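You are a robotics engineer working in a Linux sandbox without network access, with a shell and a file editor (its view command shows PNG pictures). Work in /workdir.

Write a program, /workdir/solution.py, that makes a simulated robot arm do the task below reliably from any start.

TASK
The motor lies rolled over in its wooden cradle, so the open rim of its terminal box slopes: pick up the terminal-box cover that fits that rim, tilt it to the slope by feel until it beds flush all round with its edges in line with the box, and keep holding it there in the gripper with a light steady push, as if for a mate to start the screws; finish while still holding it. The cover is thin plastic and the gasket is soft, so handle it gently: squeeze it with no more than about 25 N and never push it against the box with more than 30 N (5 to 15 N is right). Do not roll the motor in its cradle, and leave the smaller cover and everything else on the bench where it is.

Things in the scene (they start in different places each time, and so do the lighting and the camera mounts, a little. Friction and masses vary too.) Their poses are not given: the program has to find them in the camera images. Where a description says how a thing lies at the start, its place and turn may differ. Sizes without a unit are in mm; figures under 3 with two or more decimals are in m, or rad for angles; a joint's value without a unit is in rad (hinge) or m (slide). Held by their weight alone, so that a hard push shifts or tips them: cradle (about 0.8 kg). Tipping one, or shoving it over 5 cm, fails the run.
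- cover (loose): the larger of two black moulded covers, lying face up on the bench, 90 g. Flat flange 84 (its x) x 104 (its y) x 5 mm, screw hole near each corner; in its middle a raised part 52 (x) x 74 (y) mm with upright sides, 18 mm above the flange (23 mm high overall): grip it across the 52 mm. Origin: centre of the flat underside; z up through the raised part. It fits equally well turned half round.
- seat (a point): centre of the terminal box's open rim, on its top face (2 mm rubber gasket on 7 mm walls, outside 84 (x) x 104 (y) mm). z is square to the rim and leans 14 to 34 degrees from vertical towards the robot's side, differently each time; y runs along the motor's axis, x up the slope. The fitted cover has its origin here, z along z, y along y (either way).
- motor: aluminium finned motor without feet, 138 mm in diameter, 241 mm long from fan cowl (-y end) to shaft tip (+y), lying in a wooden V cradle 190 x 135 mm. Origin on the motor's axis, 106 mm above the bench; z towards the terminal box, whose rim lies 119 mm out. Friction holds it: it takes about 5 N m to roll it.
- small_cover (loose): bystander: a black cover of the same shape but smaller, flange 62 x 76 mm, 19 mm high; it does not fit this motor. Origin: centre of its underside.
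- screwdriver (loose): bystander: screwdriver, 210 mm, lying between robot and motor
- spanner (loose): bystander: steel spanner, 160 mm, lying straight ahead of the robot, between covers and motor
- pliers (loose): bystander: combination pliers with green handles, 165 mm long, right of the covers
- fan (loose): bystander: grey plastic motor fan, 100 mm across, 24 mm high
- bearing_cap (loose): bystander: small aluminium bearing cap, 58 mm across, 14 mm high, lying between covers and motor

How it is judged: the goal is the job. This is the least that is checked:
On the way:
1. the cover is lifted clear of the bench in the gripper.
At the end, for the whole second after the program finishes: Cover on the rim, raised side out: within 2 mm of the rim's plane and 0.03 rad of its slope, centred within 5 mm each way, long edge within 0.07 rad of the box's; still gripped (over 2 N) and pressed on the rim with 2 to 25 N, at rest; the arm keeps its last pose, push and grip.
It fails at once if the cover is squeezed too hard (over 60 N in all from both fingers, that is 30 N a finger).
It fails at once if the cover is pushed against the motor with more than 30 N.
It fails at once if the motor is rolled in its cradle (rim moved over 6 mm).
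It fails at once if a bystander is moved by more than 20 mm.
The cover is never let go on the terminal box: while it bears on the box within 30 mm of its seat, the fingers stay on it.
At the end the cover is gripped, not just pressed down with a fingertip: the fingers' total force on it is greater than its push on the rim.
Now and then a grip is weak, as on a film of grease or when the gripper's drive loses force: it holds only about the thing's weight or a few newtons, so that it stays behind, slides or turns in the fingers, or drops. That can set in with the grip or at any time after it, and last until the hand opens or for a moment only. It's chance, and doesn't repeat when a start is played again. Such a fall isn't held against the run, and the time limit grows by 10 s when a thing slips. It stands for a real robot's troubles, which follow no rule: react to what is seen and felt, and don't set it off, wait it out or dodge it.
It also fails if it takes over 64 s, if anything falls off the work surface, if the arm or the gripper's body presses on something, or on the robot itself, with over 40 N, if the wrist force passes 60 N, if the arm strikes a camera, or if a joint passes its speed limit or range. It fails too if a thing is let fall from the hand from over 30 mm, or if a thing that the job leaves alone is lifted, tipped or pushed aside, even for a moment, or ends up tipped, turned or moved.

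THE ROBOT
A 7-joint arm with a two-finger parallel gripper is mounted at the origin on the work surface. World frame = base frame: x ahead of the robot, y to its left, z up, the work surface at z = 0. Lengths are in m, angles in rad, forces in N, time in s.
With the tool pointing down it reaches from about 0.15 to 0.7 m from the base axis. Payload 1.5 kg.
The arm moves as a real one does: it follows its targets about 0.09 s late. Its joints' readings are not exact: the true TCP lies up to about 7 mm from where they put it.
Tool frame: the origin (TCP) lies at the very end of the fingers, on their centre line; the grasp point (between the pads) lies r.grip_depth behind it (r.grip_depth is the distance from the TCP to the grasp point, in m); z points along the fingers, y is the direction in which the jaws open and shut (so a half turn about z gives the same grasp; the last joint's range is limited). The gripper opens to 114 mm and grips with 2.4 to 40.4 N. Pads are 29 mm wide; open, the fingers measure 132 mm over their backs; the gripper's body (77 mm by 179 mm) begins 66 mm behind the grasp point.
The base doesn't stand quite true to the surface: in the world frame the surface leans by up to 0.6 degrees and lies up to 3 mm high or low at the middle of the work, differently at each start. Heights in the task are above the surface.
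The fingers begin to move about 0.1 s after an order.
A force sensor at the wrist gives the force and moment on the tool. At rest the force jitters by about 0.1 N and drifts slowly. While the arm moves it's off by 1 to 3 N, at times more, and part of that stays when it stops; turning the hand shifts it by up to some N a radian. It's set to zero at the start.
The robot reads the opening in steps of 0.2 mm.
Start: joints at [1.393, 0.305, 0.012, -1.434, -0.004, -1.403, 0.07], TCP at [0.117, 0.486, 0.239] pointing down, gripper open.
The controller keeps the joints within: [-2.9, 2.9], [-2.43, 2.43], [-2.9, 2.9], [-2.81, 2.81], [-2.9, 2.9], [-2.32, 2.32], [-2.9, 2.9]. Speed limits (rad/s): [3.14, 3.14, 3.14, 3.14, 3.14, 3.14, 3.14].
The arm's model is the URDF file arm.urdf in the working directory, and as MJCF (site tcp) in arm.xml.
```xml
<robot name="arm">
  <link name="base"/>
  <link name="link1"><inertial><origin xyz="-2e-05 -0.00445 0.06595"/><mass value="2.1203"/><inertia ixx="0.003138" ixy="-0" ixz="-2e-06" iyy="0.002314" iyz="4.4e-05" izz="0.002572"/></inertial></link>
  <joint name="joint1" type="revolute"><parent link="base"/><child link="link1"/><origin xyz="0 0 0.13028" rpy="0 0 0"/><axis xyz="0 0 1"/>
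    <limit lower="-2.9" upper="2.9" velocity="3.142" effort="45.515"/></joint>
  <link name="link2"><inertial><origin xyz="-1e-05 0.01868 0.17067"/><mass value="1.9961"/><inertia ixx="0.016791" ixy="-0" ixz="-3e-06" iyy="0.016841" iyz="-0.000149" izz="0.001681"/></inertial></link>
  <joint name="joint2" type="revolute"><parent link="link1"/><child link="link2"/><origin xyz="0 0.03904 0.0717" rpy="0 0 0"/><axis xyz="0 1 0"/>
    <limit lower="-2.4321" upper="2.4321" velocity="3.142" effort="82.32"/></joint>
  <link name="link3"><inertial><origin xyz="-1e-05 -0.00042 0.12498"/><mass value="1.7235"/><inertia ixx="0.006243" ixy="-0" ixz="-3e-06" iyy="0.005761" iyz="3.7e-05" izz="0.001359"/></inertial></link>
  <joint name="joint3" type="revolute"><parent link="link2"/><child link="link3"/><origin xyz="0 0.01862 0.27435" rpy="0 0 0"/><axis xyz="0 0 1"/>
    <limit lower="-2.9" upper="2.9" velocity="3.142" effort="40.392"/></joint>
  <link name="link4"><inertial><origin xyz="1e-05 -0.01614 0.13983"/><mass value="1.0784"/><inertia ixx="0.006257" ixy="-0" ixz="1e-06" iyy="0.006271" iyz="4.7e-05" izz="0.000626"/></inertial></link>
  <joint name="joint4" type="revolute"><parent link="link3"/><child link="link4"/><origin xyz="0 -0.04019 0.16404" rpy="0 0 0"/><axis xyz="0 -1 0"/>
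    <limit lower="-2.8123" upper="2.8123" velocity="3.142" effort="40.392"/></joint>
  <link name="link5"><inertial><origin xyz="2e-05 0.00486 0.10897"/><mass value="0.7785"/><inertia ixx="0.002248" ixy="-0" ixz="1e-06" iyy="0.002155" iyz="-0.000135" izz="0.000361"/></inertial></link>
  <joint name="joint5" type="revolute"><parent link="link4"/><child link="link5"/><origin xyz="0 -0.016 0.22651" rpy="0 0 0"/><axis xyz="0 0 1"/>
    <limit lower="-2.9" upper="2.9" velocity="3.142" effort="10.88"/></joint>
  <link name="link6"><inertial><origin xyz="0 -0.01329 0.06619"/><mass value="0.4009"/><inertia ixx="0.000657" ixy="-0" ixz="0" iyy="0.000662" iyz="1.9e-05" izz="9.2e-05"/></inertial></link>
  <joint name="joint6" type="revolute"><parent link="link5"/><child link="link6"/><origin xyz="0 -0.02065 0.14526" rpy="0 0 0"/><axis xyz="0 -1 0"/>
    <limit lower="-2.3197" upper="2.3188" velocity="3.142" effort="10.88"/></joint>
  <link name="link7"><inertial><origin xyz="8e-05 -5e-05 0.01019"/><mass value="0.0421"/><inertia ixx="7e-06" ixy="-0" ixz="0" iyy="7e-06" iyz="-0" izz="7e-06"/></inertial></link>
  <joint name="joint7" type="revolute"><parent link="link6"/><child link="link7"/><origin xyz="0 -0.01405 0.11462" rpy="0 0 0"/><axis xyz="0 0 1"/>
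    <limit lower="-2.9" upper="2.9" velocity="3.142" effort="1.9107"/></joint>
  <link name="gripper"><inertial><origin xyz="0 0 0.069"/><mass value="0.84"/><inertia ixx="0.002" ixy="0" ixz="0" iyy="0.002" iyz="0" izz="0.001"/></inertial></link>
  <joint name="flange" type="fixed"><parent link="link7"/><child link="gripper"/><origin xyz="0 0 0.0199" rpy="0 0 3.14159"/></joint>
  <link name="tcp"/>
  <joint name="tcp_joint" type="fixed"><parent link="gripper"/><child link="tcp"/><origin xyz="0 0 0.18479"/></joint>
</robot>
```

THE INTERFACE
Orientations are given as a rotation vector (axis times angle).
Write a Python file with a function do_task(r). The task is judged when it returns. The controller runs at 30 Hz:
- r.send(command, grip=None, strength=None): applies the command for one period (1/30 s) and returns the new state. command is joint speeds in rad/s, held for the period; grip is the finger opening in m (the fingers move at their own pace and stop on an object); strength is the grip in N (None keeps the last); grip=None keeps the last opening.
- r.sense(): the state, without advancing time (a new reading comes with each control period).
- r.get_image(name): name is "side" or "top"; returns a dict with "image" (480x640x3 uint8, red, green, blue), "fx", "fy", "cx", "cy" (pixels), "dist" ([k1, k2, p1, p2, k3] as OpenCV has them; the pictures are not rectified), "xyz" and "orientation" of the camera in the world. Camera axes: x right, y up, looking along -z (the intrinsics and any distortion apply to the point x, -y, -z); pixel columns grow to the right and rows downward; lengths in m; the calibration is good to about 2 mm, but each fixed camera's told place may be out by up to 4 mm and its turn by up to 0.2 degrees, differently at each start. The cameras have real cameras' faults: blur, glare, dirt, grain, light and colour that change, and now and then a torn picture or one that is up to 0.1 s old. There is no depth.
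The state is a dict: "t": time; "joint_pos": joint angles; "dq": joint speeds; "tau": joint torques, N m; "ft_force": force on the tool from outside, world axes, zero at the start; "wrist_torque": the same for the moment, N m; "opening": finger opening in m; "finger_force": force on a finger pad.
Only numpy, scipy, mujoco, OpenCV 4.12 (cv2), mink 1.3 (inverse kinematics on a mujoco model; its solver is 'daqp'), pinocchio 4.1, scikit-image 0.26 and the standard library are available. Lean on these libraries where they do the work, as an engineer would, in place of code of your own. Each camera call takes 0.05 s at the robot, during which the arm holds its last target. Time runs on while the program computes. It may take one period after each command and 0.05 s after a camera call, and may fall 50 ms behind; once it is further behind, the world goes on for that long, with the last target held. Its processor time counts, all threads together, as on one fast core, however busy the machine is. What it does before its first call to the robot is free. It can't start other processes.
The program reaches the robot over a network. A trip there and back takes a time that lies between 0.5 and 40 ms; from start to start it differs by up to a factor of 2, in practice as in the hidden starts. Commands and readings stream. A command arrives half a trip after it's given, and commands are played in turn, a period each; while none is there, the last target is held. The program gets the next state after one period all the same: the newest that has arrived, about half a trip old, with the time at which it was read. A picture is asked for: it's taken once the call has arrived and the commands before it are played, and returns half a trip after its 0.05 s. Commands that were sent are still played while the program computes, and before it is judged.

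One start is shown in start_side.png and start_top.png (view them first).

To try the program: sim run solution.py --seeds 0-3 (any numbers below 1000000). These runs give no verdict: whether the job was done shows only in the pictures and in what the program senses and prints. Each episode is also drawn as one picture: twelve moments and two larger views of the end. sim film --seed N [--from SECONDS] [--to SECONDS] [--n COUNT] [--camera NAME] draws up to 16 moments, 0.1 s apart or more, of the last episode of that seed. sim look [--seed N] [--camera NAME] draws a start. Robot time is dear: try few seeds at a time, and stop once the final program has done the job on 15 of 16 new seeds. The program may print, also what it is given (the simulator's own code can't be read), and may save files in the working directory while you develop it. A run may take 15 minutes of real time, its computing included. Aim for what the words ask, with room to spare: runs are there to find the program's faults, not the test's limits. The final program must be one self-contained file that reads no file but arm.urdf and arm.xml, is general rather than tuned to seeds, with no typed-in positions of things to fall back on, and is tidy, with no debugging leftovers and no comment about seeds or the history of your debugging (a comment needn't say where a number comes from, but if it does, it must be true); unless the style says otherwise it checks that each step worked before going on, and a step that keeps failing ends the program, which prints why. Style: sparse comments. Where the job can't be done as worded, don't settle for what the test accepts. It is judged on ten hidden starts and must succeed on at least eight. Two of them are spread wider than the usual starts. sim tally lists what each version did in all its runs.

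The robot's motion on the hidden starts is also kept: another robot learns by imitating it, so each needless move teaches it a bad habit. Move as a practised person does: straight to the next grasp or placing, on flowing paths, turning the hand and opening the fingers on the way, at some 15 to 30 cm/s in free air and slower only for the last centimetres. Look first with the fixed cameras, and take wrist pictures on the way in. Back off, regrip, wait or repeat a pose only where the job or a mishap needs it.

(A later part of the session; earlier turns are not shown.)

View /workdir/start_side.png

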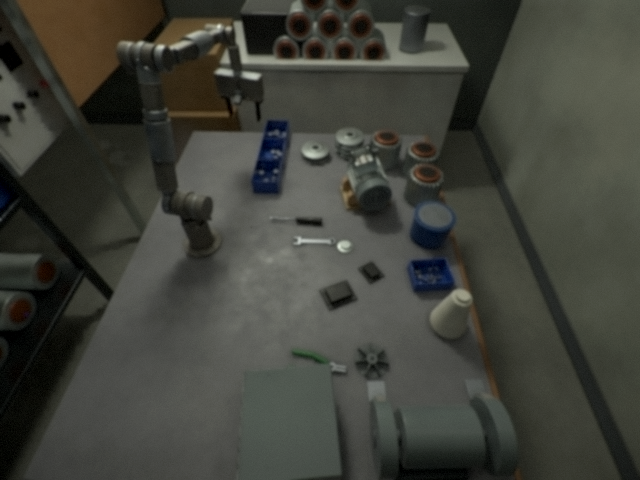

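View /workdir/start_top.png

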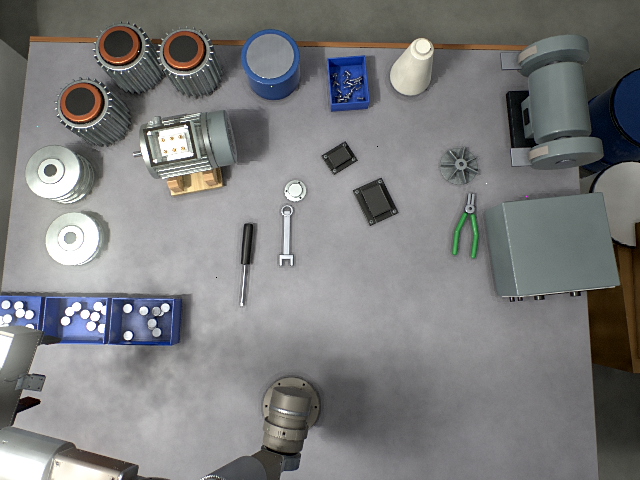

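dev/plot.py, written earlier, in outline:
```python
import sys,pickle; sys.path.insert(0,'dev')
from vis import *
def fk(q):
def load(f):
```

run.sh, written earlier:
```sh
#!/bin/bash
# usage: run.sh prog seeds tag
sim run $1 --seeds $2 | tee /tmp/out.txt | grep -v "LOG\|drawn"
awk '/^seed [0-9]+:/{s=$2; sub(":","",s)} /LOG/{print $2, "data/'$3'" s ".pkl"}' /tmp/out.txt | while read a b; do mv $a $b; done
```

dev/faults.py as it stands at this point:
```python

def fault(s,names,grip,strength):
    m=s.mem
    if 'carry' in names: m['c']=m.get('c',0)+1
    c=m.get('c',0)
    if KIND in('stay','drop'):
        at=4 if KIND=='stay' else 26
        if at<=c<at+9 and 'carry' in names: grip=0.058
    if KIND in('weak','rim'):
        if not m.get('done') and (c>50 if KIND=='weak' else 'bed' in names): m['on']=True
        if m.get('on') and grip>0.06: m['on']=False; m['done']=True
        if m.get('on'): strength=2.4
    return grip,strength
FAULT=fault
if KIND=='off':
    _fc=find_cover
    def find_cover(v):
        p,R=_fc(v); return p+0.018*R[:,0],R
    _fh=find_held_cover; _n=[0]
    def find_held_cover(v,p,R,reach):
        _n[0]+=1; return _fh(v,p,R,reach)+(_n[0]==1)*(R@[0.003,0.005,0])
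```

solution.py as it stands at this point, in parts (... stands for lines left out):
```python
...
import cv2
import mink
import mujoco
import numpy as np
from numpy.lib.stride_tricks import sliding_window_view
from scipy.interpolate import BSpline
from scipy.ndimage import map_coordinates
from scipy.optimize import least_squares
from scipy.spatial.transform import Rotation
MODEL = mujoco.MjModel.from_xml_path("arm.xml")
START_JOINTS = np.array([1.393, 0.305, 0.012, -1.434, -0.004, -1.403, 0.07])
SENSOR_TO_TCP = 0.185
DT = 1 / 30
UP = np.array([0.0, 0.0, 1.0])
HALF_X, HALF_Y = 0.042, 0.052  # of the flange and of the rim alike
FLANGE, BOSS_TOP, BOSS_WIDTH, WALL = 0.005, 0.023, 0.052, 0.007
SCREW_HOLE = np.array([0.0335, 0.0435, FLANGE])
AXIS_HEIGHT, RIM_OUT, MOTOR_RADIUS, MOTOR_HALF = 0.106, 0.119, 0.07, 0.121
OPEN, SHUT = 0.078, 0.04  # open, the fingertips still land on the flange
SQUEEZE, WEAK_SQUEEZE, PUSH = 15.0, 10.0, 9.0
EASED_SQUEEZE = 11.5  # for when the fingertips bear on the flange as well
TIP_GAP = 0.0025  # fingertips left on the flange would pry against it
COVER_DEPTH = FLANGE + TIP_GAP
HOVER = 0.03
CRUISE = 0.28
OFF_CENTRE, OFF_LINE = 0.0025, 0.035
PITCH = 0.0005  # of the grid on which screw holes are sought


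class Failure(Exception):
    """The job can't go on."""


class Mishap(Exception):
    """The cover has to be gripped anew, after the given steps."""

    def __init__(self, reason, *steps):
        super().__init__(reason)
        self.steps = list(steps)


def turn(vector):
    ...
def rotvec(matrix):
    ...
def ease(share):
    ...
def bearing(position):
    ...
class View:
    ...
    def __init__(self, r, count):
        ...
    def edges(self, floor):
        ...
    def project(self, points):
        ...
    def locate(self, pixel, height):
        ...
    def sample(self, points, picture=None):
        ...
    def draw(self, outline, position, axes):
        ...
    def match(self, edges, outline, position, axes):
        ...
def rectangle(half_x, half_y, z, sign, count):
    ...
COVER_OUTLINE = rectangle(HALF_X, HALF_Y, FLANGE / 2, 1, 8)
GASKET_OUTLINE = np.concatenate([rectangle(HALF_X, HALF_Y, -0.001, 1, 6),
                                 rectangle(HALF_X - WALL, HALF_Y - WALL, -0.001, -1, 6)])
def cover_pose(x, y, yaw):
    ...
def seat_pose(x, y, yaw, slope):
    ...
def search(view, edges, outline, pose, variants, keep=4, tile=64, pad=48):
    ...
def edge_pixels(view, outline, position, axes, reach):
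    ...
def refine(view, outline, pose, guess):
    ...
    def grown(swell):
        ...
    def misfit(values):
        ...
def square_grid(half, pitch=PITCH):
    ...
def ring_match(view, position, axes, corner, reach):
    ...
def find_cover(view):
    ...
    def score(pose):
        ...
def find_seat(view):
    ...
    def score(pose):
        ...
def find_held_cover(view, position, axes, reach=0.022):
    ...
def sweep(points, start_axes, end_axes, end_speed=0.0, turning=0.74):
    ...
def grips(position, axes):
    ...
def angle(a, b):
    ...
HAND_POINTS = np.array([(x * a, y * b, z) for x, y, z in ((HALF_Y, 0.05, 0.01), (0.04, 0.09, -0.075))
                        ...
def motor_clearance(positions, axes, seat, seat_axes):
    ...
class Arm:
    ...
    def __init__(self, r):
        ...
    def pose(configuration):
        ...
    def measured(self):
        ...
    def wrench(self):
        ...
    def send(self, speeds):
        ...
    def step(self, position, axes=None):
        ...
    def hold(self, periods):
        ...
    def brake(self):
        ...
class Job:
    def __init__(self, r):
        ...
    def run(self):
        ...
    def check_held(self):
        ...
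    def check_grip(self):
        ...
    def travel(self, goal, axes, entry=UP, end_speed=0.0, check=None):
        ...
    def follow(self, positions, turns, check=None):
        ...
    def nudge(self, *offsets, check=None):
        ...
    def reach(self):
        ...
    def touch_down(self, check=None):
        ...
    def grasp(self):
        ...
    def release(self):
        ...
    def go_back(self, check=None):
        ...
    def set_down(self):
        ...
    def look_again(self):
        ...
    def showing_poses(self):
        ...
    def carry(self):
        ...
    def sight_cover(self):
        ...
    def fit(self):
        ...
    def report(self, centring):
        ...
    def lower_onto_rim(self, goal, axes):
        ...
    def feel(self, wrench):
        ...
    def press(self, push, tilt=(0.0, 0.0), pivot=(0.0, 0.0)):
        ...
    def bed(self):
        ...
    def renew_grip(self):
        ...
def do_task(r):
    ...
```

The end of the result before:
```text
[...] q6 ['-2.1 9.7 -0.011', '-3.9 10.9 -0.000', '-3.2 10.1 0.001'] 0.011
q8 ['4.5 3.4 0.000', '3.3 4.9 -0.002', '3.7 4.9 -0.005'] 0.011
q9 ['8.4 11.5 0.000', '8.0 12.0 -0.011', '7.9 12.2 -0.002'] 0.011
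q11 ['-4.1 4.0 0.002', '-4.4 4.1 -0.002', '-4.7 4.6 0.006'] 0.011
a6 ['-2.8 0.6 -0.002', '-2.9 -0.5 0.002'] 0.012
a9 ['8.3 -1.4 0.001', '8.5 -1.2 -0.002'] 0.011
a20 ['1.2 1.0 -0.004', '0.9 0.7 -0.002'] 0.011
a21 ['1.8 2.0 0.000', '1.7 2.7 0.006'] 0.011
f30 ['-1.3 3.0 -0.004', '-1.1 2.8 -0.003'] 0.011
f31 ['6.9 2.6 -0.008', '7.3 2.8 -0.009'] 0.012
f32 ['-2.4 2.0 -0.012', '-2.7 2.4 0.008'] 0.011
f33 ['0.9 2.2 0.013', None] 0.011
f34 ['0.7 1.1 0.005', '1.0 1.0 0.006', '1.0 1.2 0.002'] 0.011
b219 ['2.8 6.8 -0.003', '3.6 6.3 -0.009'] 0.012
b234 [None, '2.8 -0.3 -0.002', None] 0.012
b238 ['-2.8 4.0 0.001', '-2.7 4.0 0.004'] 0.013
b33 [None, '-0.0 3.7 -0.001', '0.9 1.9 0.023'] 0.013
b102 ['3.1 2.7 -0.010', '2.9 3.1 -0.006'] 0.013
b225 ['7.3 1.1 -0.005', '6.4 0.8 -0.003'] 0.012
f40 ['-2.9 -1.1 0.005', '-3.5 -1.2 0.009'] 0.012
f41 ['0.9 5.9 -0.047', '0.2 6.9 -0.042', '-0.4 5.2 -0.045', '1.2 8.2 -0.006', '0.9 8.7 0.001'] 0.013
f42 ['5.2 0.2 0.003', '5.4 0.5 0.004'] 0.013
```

```bash
cd /workdir; (cat solution.py dev/log.py; cat <<'E'
_fc=find_cover
def find_cover(v):
    p,R=_fc(v); return p,turn(0.07*UP)@R
E
) > dev/f_skew.py; dev/run.sh dev/f_skew.py 41 k; sed -n '/^# The job/,$p' solution.py; awk 'length>125' solution.py; wc -l solution.py
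```

```text
seed 41: ran (20.72 s, 0.28 s of it while the program computed)
  peaks (forces smoothed over 0.04 s; joint_speed as a share of its limit): {'wrist_N': 14.46, 'joint_speed': 0.39}
  printed:
    the grip went weak; gripping anew
    the grip went weak; gripping anew
    the cover stayed behind; gripping anew
      see (array([0.5, 6.5]), -0.007)
      see (array([ 1.2, -0.1]), -0.0)
    Cover bedded and held: off centre [ 1.2 -0.1] mm, skew -0.000 rad, push 10.0 N bearing at [-11.   9.] mm, squeeze 15.0 N
      t 18.4 push 9.9..10.1 cop [-10.  10.] moved 0.01 ff 15.0 max 15.0 tilt [-0.008  0.027] h -5.1
1 run
# The job

class Job:
    def __init__(self, r):
        self.r = r
        self.cover = self.seat = None
        for count in (4, 6, 8):
            view = View(r, count)
            self.cover = self.cover or find_cover(view)
            self.seat = self.seat or find_seat(view)
            if self.cover and self.seat:
                break
        else:
            raise Failure("can't see the " + ("terminal box's rim" if self.cover else "large cover"))
        self.seat, self.seat_axes = self.seat
        self.normal = self.seat_axes[:, 2]
        # Coming in along the camera's line of sight, an error in height can't put the cover off centre.
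        self.sight = (view.eye - self.seat) / ((view.eye - self.seat) @ self.normal)
        self.arm = Arm(r)
        self.home = self.arm.position, self.arm.axes
        self.home_wrist = turn(-bearing(self.arm.position) * UP) @ self.arm.axes
        self.seat_grip, self.seat_wrist = min(grips(self.seat, self.seat_axes), key=lambda g: angle(g[1], self.home_wrist))
        self.pick_pose = self.tare = None
        self.weak_periods = 0

    def run(self):
        lead_in = [self.reach]
        for _ in range(7):
            try:
                for step in lead_in + [self.grasp, self.carry, self.fit]:
                    step()
                return
            except Mishap as mishap:
                print(f"{mishap}; gripping anew")
                self.arm.brake()
                lead_in = mishap.steps
        raise Failure("the cover keeps slipping or can't be gripped")

    def check_held(self):
        if self.arm.state["opening"] < BOSS_WIDTH - 0.005:
            if np.linalg.norm(self.arm.measured() - self.pick_pose[0]) < 0.035:
                raise Mishap("the cover stayed behind", self.release, self.go_back)
            raise Mishap("the cover dropped", self.look_again, self.reach)

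    def check_grip(self):
        self.check_held()
        self.weak_periods = self.weak_periods + 1 if self.arm.state["finger_force"] < WEAK_SQUEEZE else 0
        if self.weak_periods > 2:
            raise Mishap("the grip went weak", self.set_down)

    def travel(self, goal, axes, entry=UP, end_speed=0.0, check=None):
        """Move in the lowest arch that clears the motor, arriving against the direction entry."""
        arm, start = self.arm, self.arm.position
        arches = []
        shapes = [(height, steep) for height in np.arange(0.1, 0.43, 0.02) for steep in (False, True)]
        for height, steep in sorted(shapes, key=lambda shape: shape[0] + 0.07 * shape[1]):
            rise, fall = (max(0.0, height - end[2]) for end in (start, goal))
            near, far = (0.75, 1.0) if steep else (0.0, 0.7)
            leave = [start]
            if start[2] < 0.06 or np.linalg.norm(start - self.seat) < 0.08:
                leave += [start - arm.axes[:, 2] * length for length in (max(0.04, near * rise), max(0.055, far * rise))]
            arrive = [goal + entry * length for length in (max(0.055, far * fall), max(0.03, near * fall), 0)]
            middle = (leave[-1] + arrive[0]) / 2
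            middle[2] = max(middle[2], height)
            positions, turns = sweep([*leave, middle, *arrive], arm.axes, axes, end_speed, 0.45 if steep else 0.74)
            clearance = motor_clearance(positions, turns, self.seat, self.seat_axes)
            wanted = [0.8 * clearance[i] + 0.25 * np.hypot(*(positions - positions[i]).T[:2]) for i in (0, -1)]
            shortfall = np.max(np.minimum(np.min(wanted, 0), 0.045) - clearance)
            arches.append((shortfall, positions, turns))
            if shortfall <= 0:
                break
        shortfall, positions, turns = min(arches, key=lambda arch: arch[0])
        if shortfall > 0.02:
            raise Failure("no free way past the motor")
        self.follow(positions, turns, check)

    def follow(self, positions, turns, check=None):
        arm, before = self.arm, self.arm.wrench()[:3]
        for position, axes in zip(positions, turns):
            arm.step(position, axes)
            force = arm.wrench()[:3]
            if np.linalg.norm(force) > 22 and np.linalg.norm(force - before) > 15:
                arm.hold(1)
                raise Failure("the hand ran into something")
            if check:
                check()

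    def nudge(self, *offsets, check=None):
        arm = self.arm
        self.follow(*sweep([arm.position + offset for offset in (0, *offsets)], arm.axes, arm.axes), check)

    def reach(self):
        position = self.cover[0]
        options = []
        for axes, wrist in grips(*self.cover):
            clearance = motor_clearance(position[None] + 0.02 * UP, axes[None], self.seat, self.seat_axes)[0]
            turning = angle(wrist, self.home_wrist) ** 2 + angle(wrist, self.seat_wrist) ** 2
            if clearance > 0.002 and angle(wrist, self.home_wrist) < 2.6:
                options.append((clearance < 0.015, turning, axes))
        if not options:
            raise Failure("the cover lies too close to the motor to be gripped")
        axes = min(options, key=lambda option: option[:2])[2]
        self.arm.grip = OPEN
        self.travel(position + 0.02 * UP, axes, end_speed=0.025)

    def touch_down(self, check=None):
        """Lower the hand until fingertips or cover touch; returns the change in the wrench."""
        arm, wrenches = self.arm, [self.arm.wrench()]
        while arm.position[2] > -0.016:
            arm.step(arm.position - 0.025 * DT * UP)
            change = arm.wrench() - np.median(wrenches[-10:], axis=0)
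            wrenches.append(arm.wrench())
            if check:
                check()
            if change[2] > 3.5 or (arm.grip == OPEN and arm.state["finger_force"] > 0.7):
                return change
        raise Failure("nothing to touch where the bench should be")

    def grasp(self):
        arm = self.arm
        change = self.touch_down()
        if arm.measured()[2] > FLANGE + 0.01:
            # A finger stands on the raised part; its moment tells which.
            jaw = arm.axes[:, 1]
            shift = 0.009 * jaw * np.sign(np.cross(jaw, UP) @ change[3:])
            self.nudge(0.012 * UP, 0.012 * UP + shift, 0.008 * UP + shift)
            self.touch_down()
        flange = arm.measured()[2]
        # Joint friction swallows a small rise, so lead with the target until the hand really moves.
        for _ in range(12):
            arm.step(np.r_[arm.position[:2], min(arm.position[2] + 0.002, flange + 0.009)])
            if arm.measured()[2] > flange + 0.0003:
                break
        arm.grip, arm.strength = SHUT, SQUEEZE
        for _ in range(30):
            opening = arm.state["opening"]
            arm.step(np.r_[arm.position[:2], max(arm.position[2] - 0.0015, flange + TIP_GAP)])
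            stopped = abs(arm.state["opening"] - opening) < 0.0003 and opening < OPEN - 0.008
            if stopped and arm.state["finger_force"] > WEAK_SQUEEZE:
                break
        self.pick_pose = arm.position, arm.axes
        self.weak_periods = 0
        if abs(arm.state["opening"] - BOSS_WIDTH) > 0.003:
            raise Mishap("the fingers missed the raised part", self.release, self.look_again, self.reach)
        if arm.state["finger_force"] < WEAK_SQUEEZE:
            raise Mishap("the grip is weak", self.release)

    def release(self):
        self.arm.grip = OPEN
        for _ in range(45):
            self.arm.hold(1)
            if self.arm.state["opening"] > OPEN - 0.003:
                return
        raise Failure("the fingers won't open")

    def go_back(self, check=None):
        arm = self.arm
        position, axes = self.pick_pose
        above = position + 0.016 * UP
        if np.linalg.norm((arm.position - above)[:2]) > 0.04:
            self.travel(above, axes, end_speed=0.025, check=check)
        elif arm.position[2] > above[2] + 0.002:
            points = [arm.position, np.r_[above[:2], (arm.position[2] + above[2]) / 2], above]
            self.follow(*sweep(points, arm.axes, axes, end_speed=0.025), check)

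    def set_down(self):
        self.go_back(self.check_held)
        self.touch_down(self.check_held)
        self.arm.grip = OPEN
        self.nudge(0.008 * UP)
        self.release()

    def look_again(self):
        arm = self.arm
        arm.grip = OPEN
        aside = min(bearing(arm.position) + 0.75, bearing(self.home[0]))
        for angle_out in (aside, bearing(self.home[0])):
            swing = turn(angle_out * UP)
            goal = swing @ [0.36, 0, self.home[0][2]]
            if np.linalg.norm(goal - arm.position) > 0.05:
                self.travel(goal, swing @ self.home_wrist, entry=(arm.position - goal) * [1, 1, 0])
            arm.hold(5)
            self.cover = find_cover(View(self.r, 4))
            if self.cover:
                return
        raise Failure("the cover is no longer face up in sight on the bench")

    def showing_poses(self):
        """Hovering poses that show the camera the held cover: square to the rim, then tilted against glare."""
        aside = self.sight @ self.seat_axes[:, 1]
        lean = np.copysign(max(0.15, 0.3 - abs(aside)), aside)
        tilts = [(lean, 0.2, 0), (lean, -0.2, 0)]
        # Seen from straight above, the hand would hide the screw holes.
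        tilts.insert(0, (0, 0, 0) if abs(aside) > 0.14 else (lean, 0, 0))
        for tilt in tilts:
            spin = turn(self.seat_axes @ tilt)
            height = HOVER + np.abs(tilt) @ [HALF_Y, HALF_X, 0]
            yield self.seat + height * self.sight + COVER_DEPTH * spin @ self.normal, spin @ self.seat_grip

    def carry(self):
        self.travel(*next(self.showing_poses()), entry=self.sight, check=self.check_grip)

    def sight_cover(self):
        """How far shifted and skewed the camera sees the held cover from where the joints put it."""
        arm = self.arm
        for index, (position, axes) in enumerate(self.showing_poses()):
            if index:
                self.follow(*sweep([arm.position, position], arm.axes, axes), self.check_held)
            arm.hold(5)
            self.check_held()
            cover_axes = axes @ self.seat_grip.T @ self.seat_axes
            expected = arm.measured() - COVER_DEPTH * cover_axes[:, 2]
            seen = find_held_cover(View(self.r, 3 + 2 * index), expected, cover_axes)
            if seen:
                return seen[0] - expected, seen[1]
        raise Mishap("the cover isn't where it should be in the hand", self.set_down, self.look_again, self.reach)

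    def fit(self):
        arm = self.arm
        shift, skew = self.sight_cover()
        goal, axes = self.seat + COVER_DEPTH * self.normal - shift, turn(-skew * self.normal) @ self.seat_grip
        if angle(arm.axes, axes) > 0.06:
            self.follow(*sweep([arm.position, goal + 0.024 * self.sight], arm.axes, axes), self.check_held)
        for _ in range(4):
            self.lower_onto_rim(goal, axes)
            self.bed()
            seen = find_held_cover(View(self.r, 4), self.seat, self.seat_axes)
            arm.hold(2)
            if arm.state["finger_force"] < WEAK_SQUEEZE:
                self.renew_grip()
                self.bed()
                seen = find_held_cover(View(self.r, 4), self.seat, self.seat_axes)
            if not seen:
                return self.report("centring last seen while hovering")
            shift, skew = seen[0] - self.seat, seen[1]
            error = (shift @ self.seat_axes)[:2]
            if abs(error).max() < OFF_CENTRE and abs(skew) < OFF_LINE:
                return self.report(f"off centre {np.round(1e3 * error, 1)} mm, skew {skew:.3f} rad")
            print("the cover sits out of line with the box; setting it on again")
            goal, axes = arm.measured() - shift, turn(-skew * self.normal) @ arm.axes
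            self.nudge(0.008 * self.normal, 0.008 * self.normal - shift, check=self.check_held)
        raise Failure("the cover won't stay centred on the rim")

    def report(self, centring):
        push, spot = self.feel(self.arm.wrench())
        squeeze = self.arm.state["finger_force"]
        if not (4 < push < 16 and 2 * squeeze > push + 2):
            raise Failure(f"the cover is on the rim, but with a push of {push:.1f} N and a squeeze of {squeeze:.1f} N")
        print(f"Cover bedded and held: {centring}, push {push:.1f} N bearing at {np.round(1e3 * spot)} mm, "
              f"squeeze {squeeze:.1f} N")

    def lower_onto_rim(self, goal, axes):
        arm = self.arm
        height = (arm.position - goal) @ self.normal
        aside, askew = arm.position - goal - height * self.sight, rotvec(arm.axes @ axes.T)
        wrenches, speed = [arm.wrench()] * 6, 0.0
        while height > -0.02:
            speed = min(speed + 0.3 * DT, np.sqrt(0.012 ** 2 + 0.2 * max(height - 0.011, 0)))
            height -= speed * DT
            left = 1 - ease((len(wrenches) - 5) / 13)
            arm.step(goal + height * self.sight + left * aside, turn(left * askew) @ axes)
            self.check_held()
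            wrenches.append(arm.wrench())
            self.tare = np.median(wrenches[-18:-5], axis=0)
            if (np.min([(w - self.tare)[:3] @ self.normal for w in wrenches[-2:]]) > 2.0
                    or (wrenches[-1] - wrenches[0])[:3] @ self.normal > 7):
                return
        raise Failure("the cover didn't meet the rim")

    def feel(self, wrench):
        """The push on the rim, and where on the cover it bears, from the tool's centre line."""
        force, moment = (wrench - self.tare).reshape(2, 3) @ self.seat_axes
        lever = SENSOR_TO_TCP + COVER_DEPTH
        return force[2], np.array([-moment[1] - lever * force[0], moment[0] - lever * force[1]]) / max(force[2], 3)

    def press(self, push, tilt=(0.0, 0.0), pivot=(0.0, 0.0)):
        """One period of keeping up the push while tilting about a point of the cover's underside."""
        arm = self.arm
        if arm.state["finger_force"] > 21:
            arm.strength = min(arm.strength, EASED_SQUEEZE)
        spin = turn(self.seat_axes @ [tilt[1], -tilt[0], 0])
        centre = arm.position + self.seat_axes @ [*pivot, -COVER_DEPTH]
        sink = np.clip(0.0009 * (PUSH - push), -0.015, 0.005) * DT
        arm.step(centre + spin @ (arm.position - centre) - sink * self.normal, spin @ arm.axes)

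    def bed(self):
        """Tilt about the edge that bears until the load has crossed the middle, both ways, and rests there."""
        arm = self.arm
        wrench, speed = arm.wrench(), np.full(2, 0.03)
        side, crossings, calm = np.zeros(2), np.zeros(2), 0
        for _ in range(300):
            self.check_held()
            wrench += 0.6 * (arm.wrench() - wrench)
            push, spot = self.feel(wrench)
            rate = np.zeros(2)
            if push > PUSH / 2:
                side = np.where(side == 0, np.sign(spot), side)
                crossed = spot * side < -0.003
                crossings += crossed
                side[crossed] *= -1
                speed[crossed] = 0.012 / crossings[crossed]
                speed = np.minimum(speed + (abs(spot) > 0.022) * 0.03 * DT / (1 + crossings), 0.1)
                rate = side * speed * np.clip(abs(spot) / 0.025, 0.5, 1) * ((crossings == 0) | (abs(spot) > 0.016))
            calm = calm + 1 if crossings.all() and abs(spot).max() < 0.022 and abs(push - PUSH) < 2 else 0
            if calm > 8:
                arm.hold(1)
                return
            if angle(arm.axes, self.seat_grip) > 0.35 or (arm.position - self.seat) @ self.normal < -0.025:
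                break
            self.press(push, rate * DT, np.clip(spot, -0.04, 0.04))
        arm.hold(1)
        raise Failure("the cover won't bed flush on the rim")

    def renew_grip(self):
        """Open and shut the jaws while the fingertips pin the flange to the rim."""
        arm = self.arm
        print("the grip went weak on the rim; renewing it")
        arm.strength, pinned = 2.4, 0
        for _ in range(90):
            push, _ = self.feel(arm.wrench())
            pinned = pinned + 1 if push > PUSH - 2 else 0
            if pinned > 12:
                break
            self.press(push)
        else:
            raise Failure("the grip is weak and the fingertips can't pin the cover")
        for opening in (0.066, SHUT):
            arm.grip, arm.strength = opening, EASED_SQUEEZE
            for _ in range(14):
                self.press(self.feel(arm.wrench())[0])
        if arm.state["finger_force"] < WEAK_SQUEEZE:
            raise Mishap("the grip stays weak", self.set_down)


def do_task(r):
    try:
        Job(r).run()
    except Failure as reason:
        print(f"Stopped: {reason}")
        return map_coordinates(self.grey if picture is None else picture, [pixels[..., 1], pixels[..., 0]], order=1, mode="nearest")
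698 solution.py
```

```bash
cd /workdir; python - <<'E'
import sys; sys.path.insert(0,'dev')
from plot import *
D,ims,N=load('data/k41.pkl'); m=(D['t']>4.9)&(D['t']<11.5)
print(' | '.join('%.2f %s z%.0f f%.1f o%.1f'%(D['t'][i],D['stack'][i][2][:5],D['pm'][i,2]*1e3,D['finger_force'][i],D['opening'][i]*1e3) for i in np.where(m)[0][::2]))
E
```

```text
4.93 grasp z6 f0.0 o77.9 | 5.00 grasp z8 f0.0 o77.9 | 5.07 grasp z9 f0.0 o77.9 | 5.13 grasp z9 f0.0 o74.8 | 5.20 grasp z9 f0.3 o68.4 | 5.27 grasp z9 f0.1 o61.2 | 5.33 grasp z9 f0.1 o53.6 | 5.40 grasp z9 f15.0 o52.0 | 5.47 follo z9 f15.0 o52.0 | 5.53 follo z9 f15.0 o52.0 | 5.60 follo z10 f7.3 o52.0 | 5.67 follo z14 f6.4 o52.0 | 5.73 run z21 f15.0 o51.8 | 5.80 follo z28 f15.0 o51.8 | 5.87 follo z30 f15.0 o51.8 | 5.93 follo z30 f15.0 o51.8 | 6.00 touch z30 f15.0 o51.8 | 6.07 touch z29 f15.0 o51.8 | 6.13 touch z27 f15.0 o51.8 | 6.20 touch z24 f15.0 o51.8 | 6.27 touch z22 f15.0 o51.8 | 6.33 touch z19 f15.0 o51.8 | 6.40 touch z17 f15.0 o51.8 | 6.47 touch z15 f15.0 o51.8 | 6.53 follo z14 f15.0 o51.8 | 6.60 follo z14 f15.0 o51.8 | 6.67 follo z13 f0.0 o55.1 | 6.73 follo z14 f0.0 o61.4 | 6.80 follo z14 f0.0 o68.7 | 6.87 relea z14 f0.0 o75.2 | 6.93 touch z15 f0.0 o77.3 | 7.00 touch z15 f0.0 o77.8 | 7.07 touch z15 f0.0 o77.9 | 7.13 touch z15 f0.0 o77.9 | 7.20 touch z15 f0.0 o77.9 | 7.27 touch z15 f0.0 o77.9 | 7.33 touch z14 f0.0 o77.9 | 7.40 touch z12 f0.0 o77.9 | 7.47 touch z9 f0.0 o77.9 | 7.53 touch z7 f0.0 o77.9 | 7.60 grasp z6 f2.1 o77.9 | 7.67 grasp z5 f2.3 o77.9 | 7.73 grasp z6 f1.9 o77.9 | 7.80 grasp z6 f0.0 o77.9 | 7.87 grasp z8 f0.0 o77.9 | 7.93 grasp z8 f0.0 o77.1 | 8.00 grasp z8 f0.0 o71.8 | 8.07 grasp z8 f0.0 o64.8 | 8.13 grasp z8 f0.0 o57.5 | 8.20 grasp z8 f15.0 o52.0 | 8.27 follo z8 f15.0 o52.0 | 8.33 follo z8 f15.0 o52.0 | 8.40 follo z9 f9.0 o52.0 | 8.47 follo z11 f5.6 o52.0 | 8.53 run z17 f5.4 o52.0 | 8.60 touch z23 f0.0 o47.3 | 8.67 run z25 f0.0 o41.8 | 8.73 relea z25 f0.0 o40.5 | 8.80 relea z25 f0.0 o41.0 | 8.87 relea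 z25 f0.0 o46.3 | 8.93 relea z25 f0.0 o53.3 | 9.00 relea z25 f0.0 o60.8 | 9.07 relea z25 f0.0 o68.2 | 9.13 relea z25 f0.0 o75.0 | 9.20 touch z25 f0.0 o77.3 | 9.27 touch z25 f0.0 o77.8 | 9.33 touch z25 f0.0 o77.9 | 9.40 touch z24 f0.0 o77.9 | 9.47 touch z22 f0.0 o77.9 | 9.53 touch z19 f0.0 o77.9 | 9.60 touch z17 f0.0 o77.9 | 9.67 touch z15 f0.0 o77.9 | 9.73 touch z13 f0.0 o77.9 | 9.80 touch z11 f0.0 o77.9 | 9.87 touch z9 f0.0 o77.9 | 9.93 touch z7 f0.0 o77.9 | 10.00 touch z5 f2.1 o77.9 | 10.07 grasp z5 f2.1 o77.9 | 10.13 grasp z5 f1.6 o77.9 | 10.20 grasp z6 f0.0 o77.9 | 10.27 grasp z7 f0.0 o77.9 | 10.33 grasp z7 f0.0 o77.1 | 10.40 grasp z8 f0.0 o71.8 | 10.47 grasp z7 f0.0 o64.8 | 10.53 grasp z7 f0.0 o57.5 | 10.60 grasp z7 f15.0 o52.0 | 10.67 follo z7 f15.0 o52.0 | 10.73 follo z7 f15.0 o52.0 | 10.80 follo z8 f15.0 o52.0 | 10.87 follo z11 f15.0 o52.0 | 10.93 follo z18 f15.0 o52.0 | 11.00 follo z26 f15.0 o52.0 | 11.07 follo z37 f15.0 o52.0 | 11.13 follo z50 f15.0 o52.0 | 11.20 follo z65 f15.0 o52.0 | 11.27 follo z82 f15.0 o52.0 | 11.33 follo z100 f15.0 o52.0 | 11.40 follo z118 f15.0 o52.0 | 11.47 follo z133 f15.0 o52.0
```

```bash
cd /workdir; python - <<'E'
s=open('solution.py').read()
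def rep(a,b):
    global s
    assert s.count(a)==1,a
    s=s.replace(a,b)
rep('''        return map_coordinates(self.grey if picture is None else picture, [pixels[..., 1], pixels[..., 0]], order=1, mode="nearest")
''','''        picture = self.grey if picture is None else picture
        return map_coordinates(picture, [pixels[..., 1], pixels[..., 0]], order=1, mode="nearest")
''')
rep('"""The cover has to be gripped anew, after the given steps."""','"""The cover has to be gripped anew, by the given steps."""')
rep("lead_in = [self.reach]","lead_in = [self.reach, self.grasp]")
rep("lead_in + [self.grasp, self.carry, self.fit]","lead_in + [self.carry, self.fit]")
rep('''        self.weak_periods = 0

    def run''','''        self.weak_periods, self.may_have_slid = 0, False

    def run''')
rep('''        self.home = self.arm.position, self.arm.axes
''','''        self.home = self.arm.position
''')
s=s.replace("self.home[0][2]","self.home[2]").replace("bearing(self.home[0])","bearing(self.home)")
a=s.index("    def check_held"); b=s.index("    def check_grip")
s=s[:a]+'''    def check_held(self):
        arm = self.arm
        self.may_have_slid |= arm.state["finger_force"] < SQUEEZE - 1
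        if arm.state["opening"] > BOSS_WIDTH - 0.005:
            return
        if np.linalg.norm(arm.measured() - self.pick_pose[0]) < 0.035:
            raise Mishap("the cover stayed behind", self.release, self.go_back, self.grasp)
        if np.linalg.norm(arm.measured() - self.seat) < 0.07:
            raise Mishap("the cover dropped at the box", self.release, self.grasp_on_rim)
        raise Mishap("the cover dropped", self.look_again, self.reach, self.grasp)

'''+s[b:]
rep('went weak", self.set_down)','went weak", self.set_down, self.grasp)')
rep('stays weak", self.set_down)','stays weak", self.set_down, self.grasp)')
rep('''            raise Mishap("the cover isn't''' if False else '''raise Mishap("the cover isn't where it should be in the hand", self.set_down, self.look_again, self.reach)''','''raise Mishap("the cover can't be seen in the hand", self.set_down, self.look_again, self.reach, self.grasp)''')
a=s.index("    def touch_down"); b=s.index("    def release")
s=s[:a]+'''    def touch_down(self, up=UP, level=0.0, check=None):
        """Lower the hand until fingertips or cover touch; returns the change in the wrench."""
        arm, wrenches = self.arm, [self.arm.wrench()]
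        while arm.position @ up > level - 0.016:
            arm.step(arm.position - 0.025 * DT * up)
            change = arm.wrench() - np.median(wrenches[-10:], axis=0)
            wrenches.append(arm.wrench())
            if check:
                check()
            if change[:3] @ up > 3.5 or (arm.grip == OPEN and arm.state["finger_force"] > 0.7):
                return change
        raise Failure("nothing to touch where the cover should lie")

    def close_on_cover(self, up):
        """From fingertips touching the flange, rise a little and grip; tells whether the raised part is held."""
        arm = self.arm
        flange = arm.measured() @ up
        # Joint friction swallows a small rise, so lead with the target until the hand really moves.
        for _ in range(12):
            arm.step(arm.position + up * min(0.002, flange + 0.009 - arm.position @ up))
            if arm.measured() @ up > flange + 0.0003:
                break
        arm.grip, arm.strength = SHUT, SQUEEZE
        for _ in range(30):
            opening = arm.state["opening"]
            arm.step(arm.position + up * max(-0.0015, flange + TIP_GAP - arm.position @ up))
            stopped = abs(arm.state["opening"] - opening) < 0.0003 and opening < OPEN - 0.008
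            if stopped and arm.state["finger_force"] > WEAK_SQUEEZE:
                break
        self.weak_periods, self.may_have_slid = 0, False
        return abs(arm.state["opening"] - BOSS_WIDTH) < 0.003

    def grasp(self):
        arm = self.arm
        change = self.touch_down()
        if arm.measured()[2] > FLANGE + 0.01:
            # A finger stands on the raised part; its moment tells which.
            jaw = arm.axes[:, 1]
            shift = 0.009 * jaw * np.sign(np.cross(jaw, UP) @ change[3:])
            self.nudge(0.012 * UP, 0.012 * UP + shift, 0.008 * UP + shift)
            self.touch_down()
        if not self.close_on_cover(UP):
            raise Mishap("the fingers missed the raised part", self.release, self.look_again, self.reach, self.grasp)
        self.pick_pose = arm.position, arm.axes
        if arm.state["finger_force"] < WEAK_SQUEEZE:
            raise Mishap("the grip is weak", self.release, self.grasp)

    def grasp_on_rim(self):
        arm = self.arm
        seen = find_held_cover(View(self.r, 4), self.seat, self.seat_axes)
        if not seen:
            raise Mishap("it isn't on the rim", self.look_again, self.reach, self.grasp)
        above = seen[0] + 0.022 * self.normal
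        axes = turn(seen[1] * self.normal) @ self.seat_grip
        self.follow(*sweep([arm.position, above + 0.01 * self.normal, above], arm.axes, axes, end_speed=0.025))
        self.touch_down(self.normal, self.seat @ self.normal)
        if not self.close_on_cover(self.normal):
            raise Failure("the cover lies on the rim, but the fingers missed its raised part")

'''+s[b:]
rep("self.touch_down(self.check_held)","self.touch_down(check=self.check_held)")
rep('''        while height > -0.02:
            speed = min(speed + 0.3 * DT, np.sqrt(0.012 ** 2 + 0.2 * max(height - 0.011, 0)))
''','''        while height > -0.02:
            slow_from = 0.025 if self.may_have_slid else 0.011
            speed = min(speed + 0.3 * DT, np.sqrt(0.012 ** 2 + 0.2 * max(height - slow_from, 0)))
''')
rep('''@ self.normal > 7):
                return
''','''@ self.normal > 7):
                # On an early touch, take back the target's lead over the arm.
                arm.step(arm.position + 0.15 * max(speed - 0.012, 0) * self.sight)
                return
''')
open('solution.py','w').write(s)
f=open('dev/faults.py').read()
f=f.replace("    return grip,strength","""    if KIND=='fall':
        if 'lower_onto_rim' in names: m['l']=m.get('l',0)+1
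        if 6<=m.get('l',0)<12 and 'lower_onto_rim' in names: grip=0.055
    return grip,strength""")
open('dev/faults.py','w').write(f)
E
(cat solution.py dev/log.py; echo "KIND='fall'"; cat dev/faults.py) > dev/f_fall.py; dev/run.sh dev/f_fall.py 5,8 f;  dev/run.sh dev/f_skew.py 43 k; (cat solution.py dev/log.py; cat <<'E'
_fc=find_cover
def find_cover(v):
    p,R=_fc(v); return p,turn(0.07*UP)@R
E
) > dev/f_skew.py
```

```text
seed 5: ran (18.94 s, 0.43 s of it while the program computed)
  peaks (forces smoothed over 0.04 s; joint_speed as a share of its limit): {'wrist_N': 10.83, 'joint_speed': 0.42}
  printed:
      see None
      see (array([0.7, 2.5]), 0.003)
    the cover dropped at the box; gripping anew
      see None
    it isn't on the rim; gripping anew
    Stopped: the cover is no longer face up in sight on the bench
      t 16.3 push 0.7..1.0 cop [11. 16.] moved 0.31 ff 0.0 max 15.0 tilt [-0.011  0.266] h 127.5
seed 8: ran (15.32 s, 0.43 s of it while the program computed)
  peaks (forces smoothed over 0.04 s; joint_speed as a share of its limit): {'wrist_N': 13.48, 'joint_speed': 0.36}
  printed:
      see (array([4.4, 4.6]), 0.002)
    the cover dropped at the box; gripping anew
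      see None
    it isn't on the rim; gripping anew
    Stopped: the cover is no longer face up in sight on the bench
      t 12.7 push 1.7..2.0 cop [159. -72.] moved 0.07 ff 0.0 max 15.0 tilt [-0.161  0.547] h 195.7
2 run
seed 43: ran (16.91 s, 0.27 s of it while the program computed)
  peaks (forces smoothed over 0.04 s; joint_speed as a share of its limit): {'wrist_N': 16.01, 'joint_speed': 0.5}
  printed:
      see (array([1.6, 7.2]), -0.043)
      see (array([0. , 0.3]), 0.006)
    Cover bedded and held: off centre [0.  0.3] mm, skew 0.006 rad, push 8.9 N bearing at [14.  1.] mm, squeeze 14.8 N
      t 14.6 push 8.8..9.1 cop [16.  0.] moved 0.01 ff 14.8 max 14.8 tilt [ 0.003 -0.001] h -3.2
1 run
```

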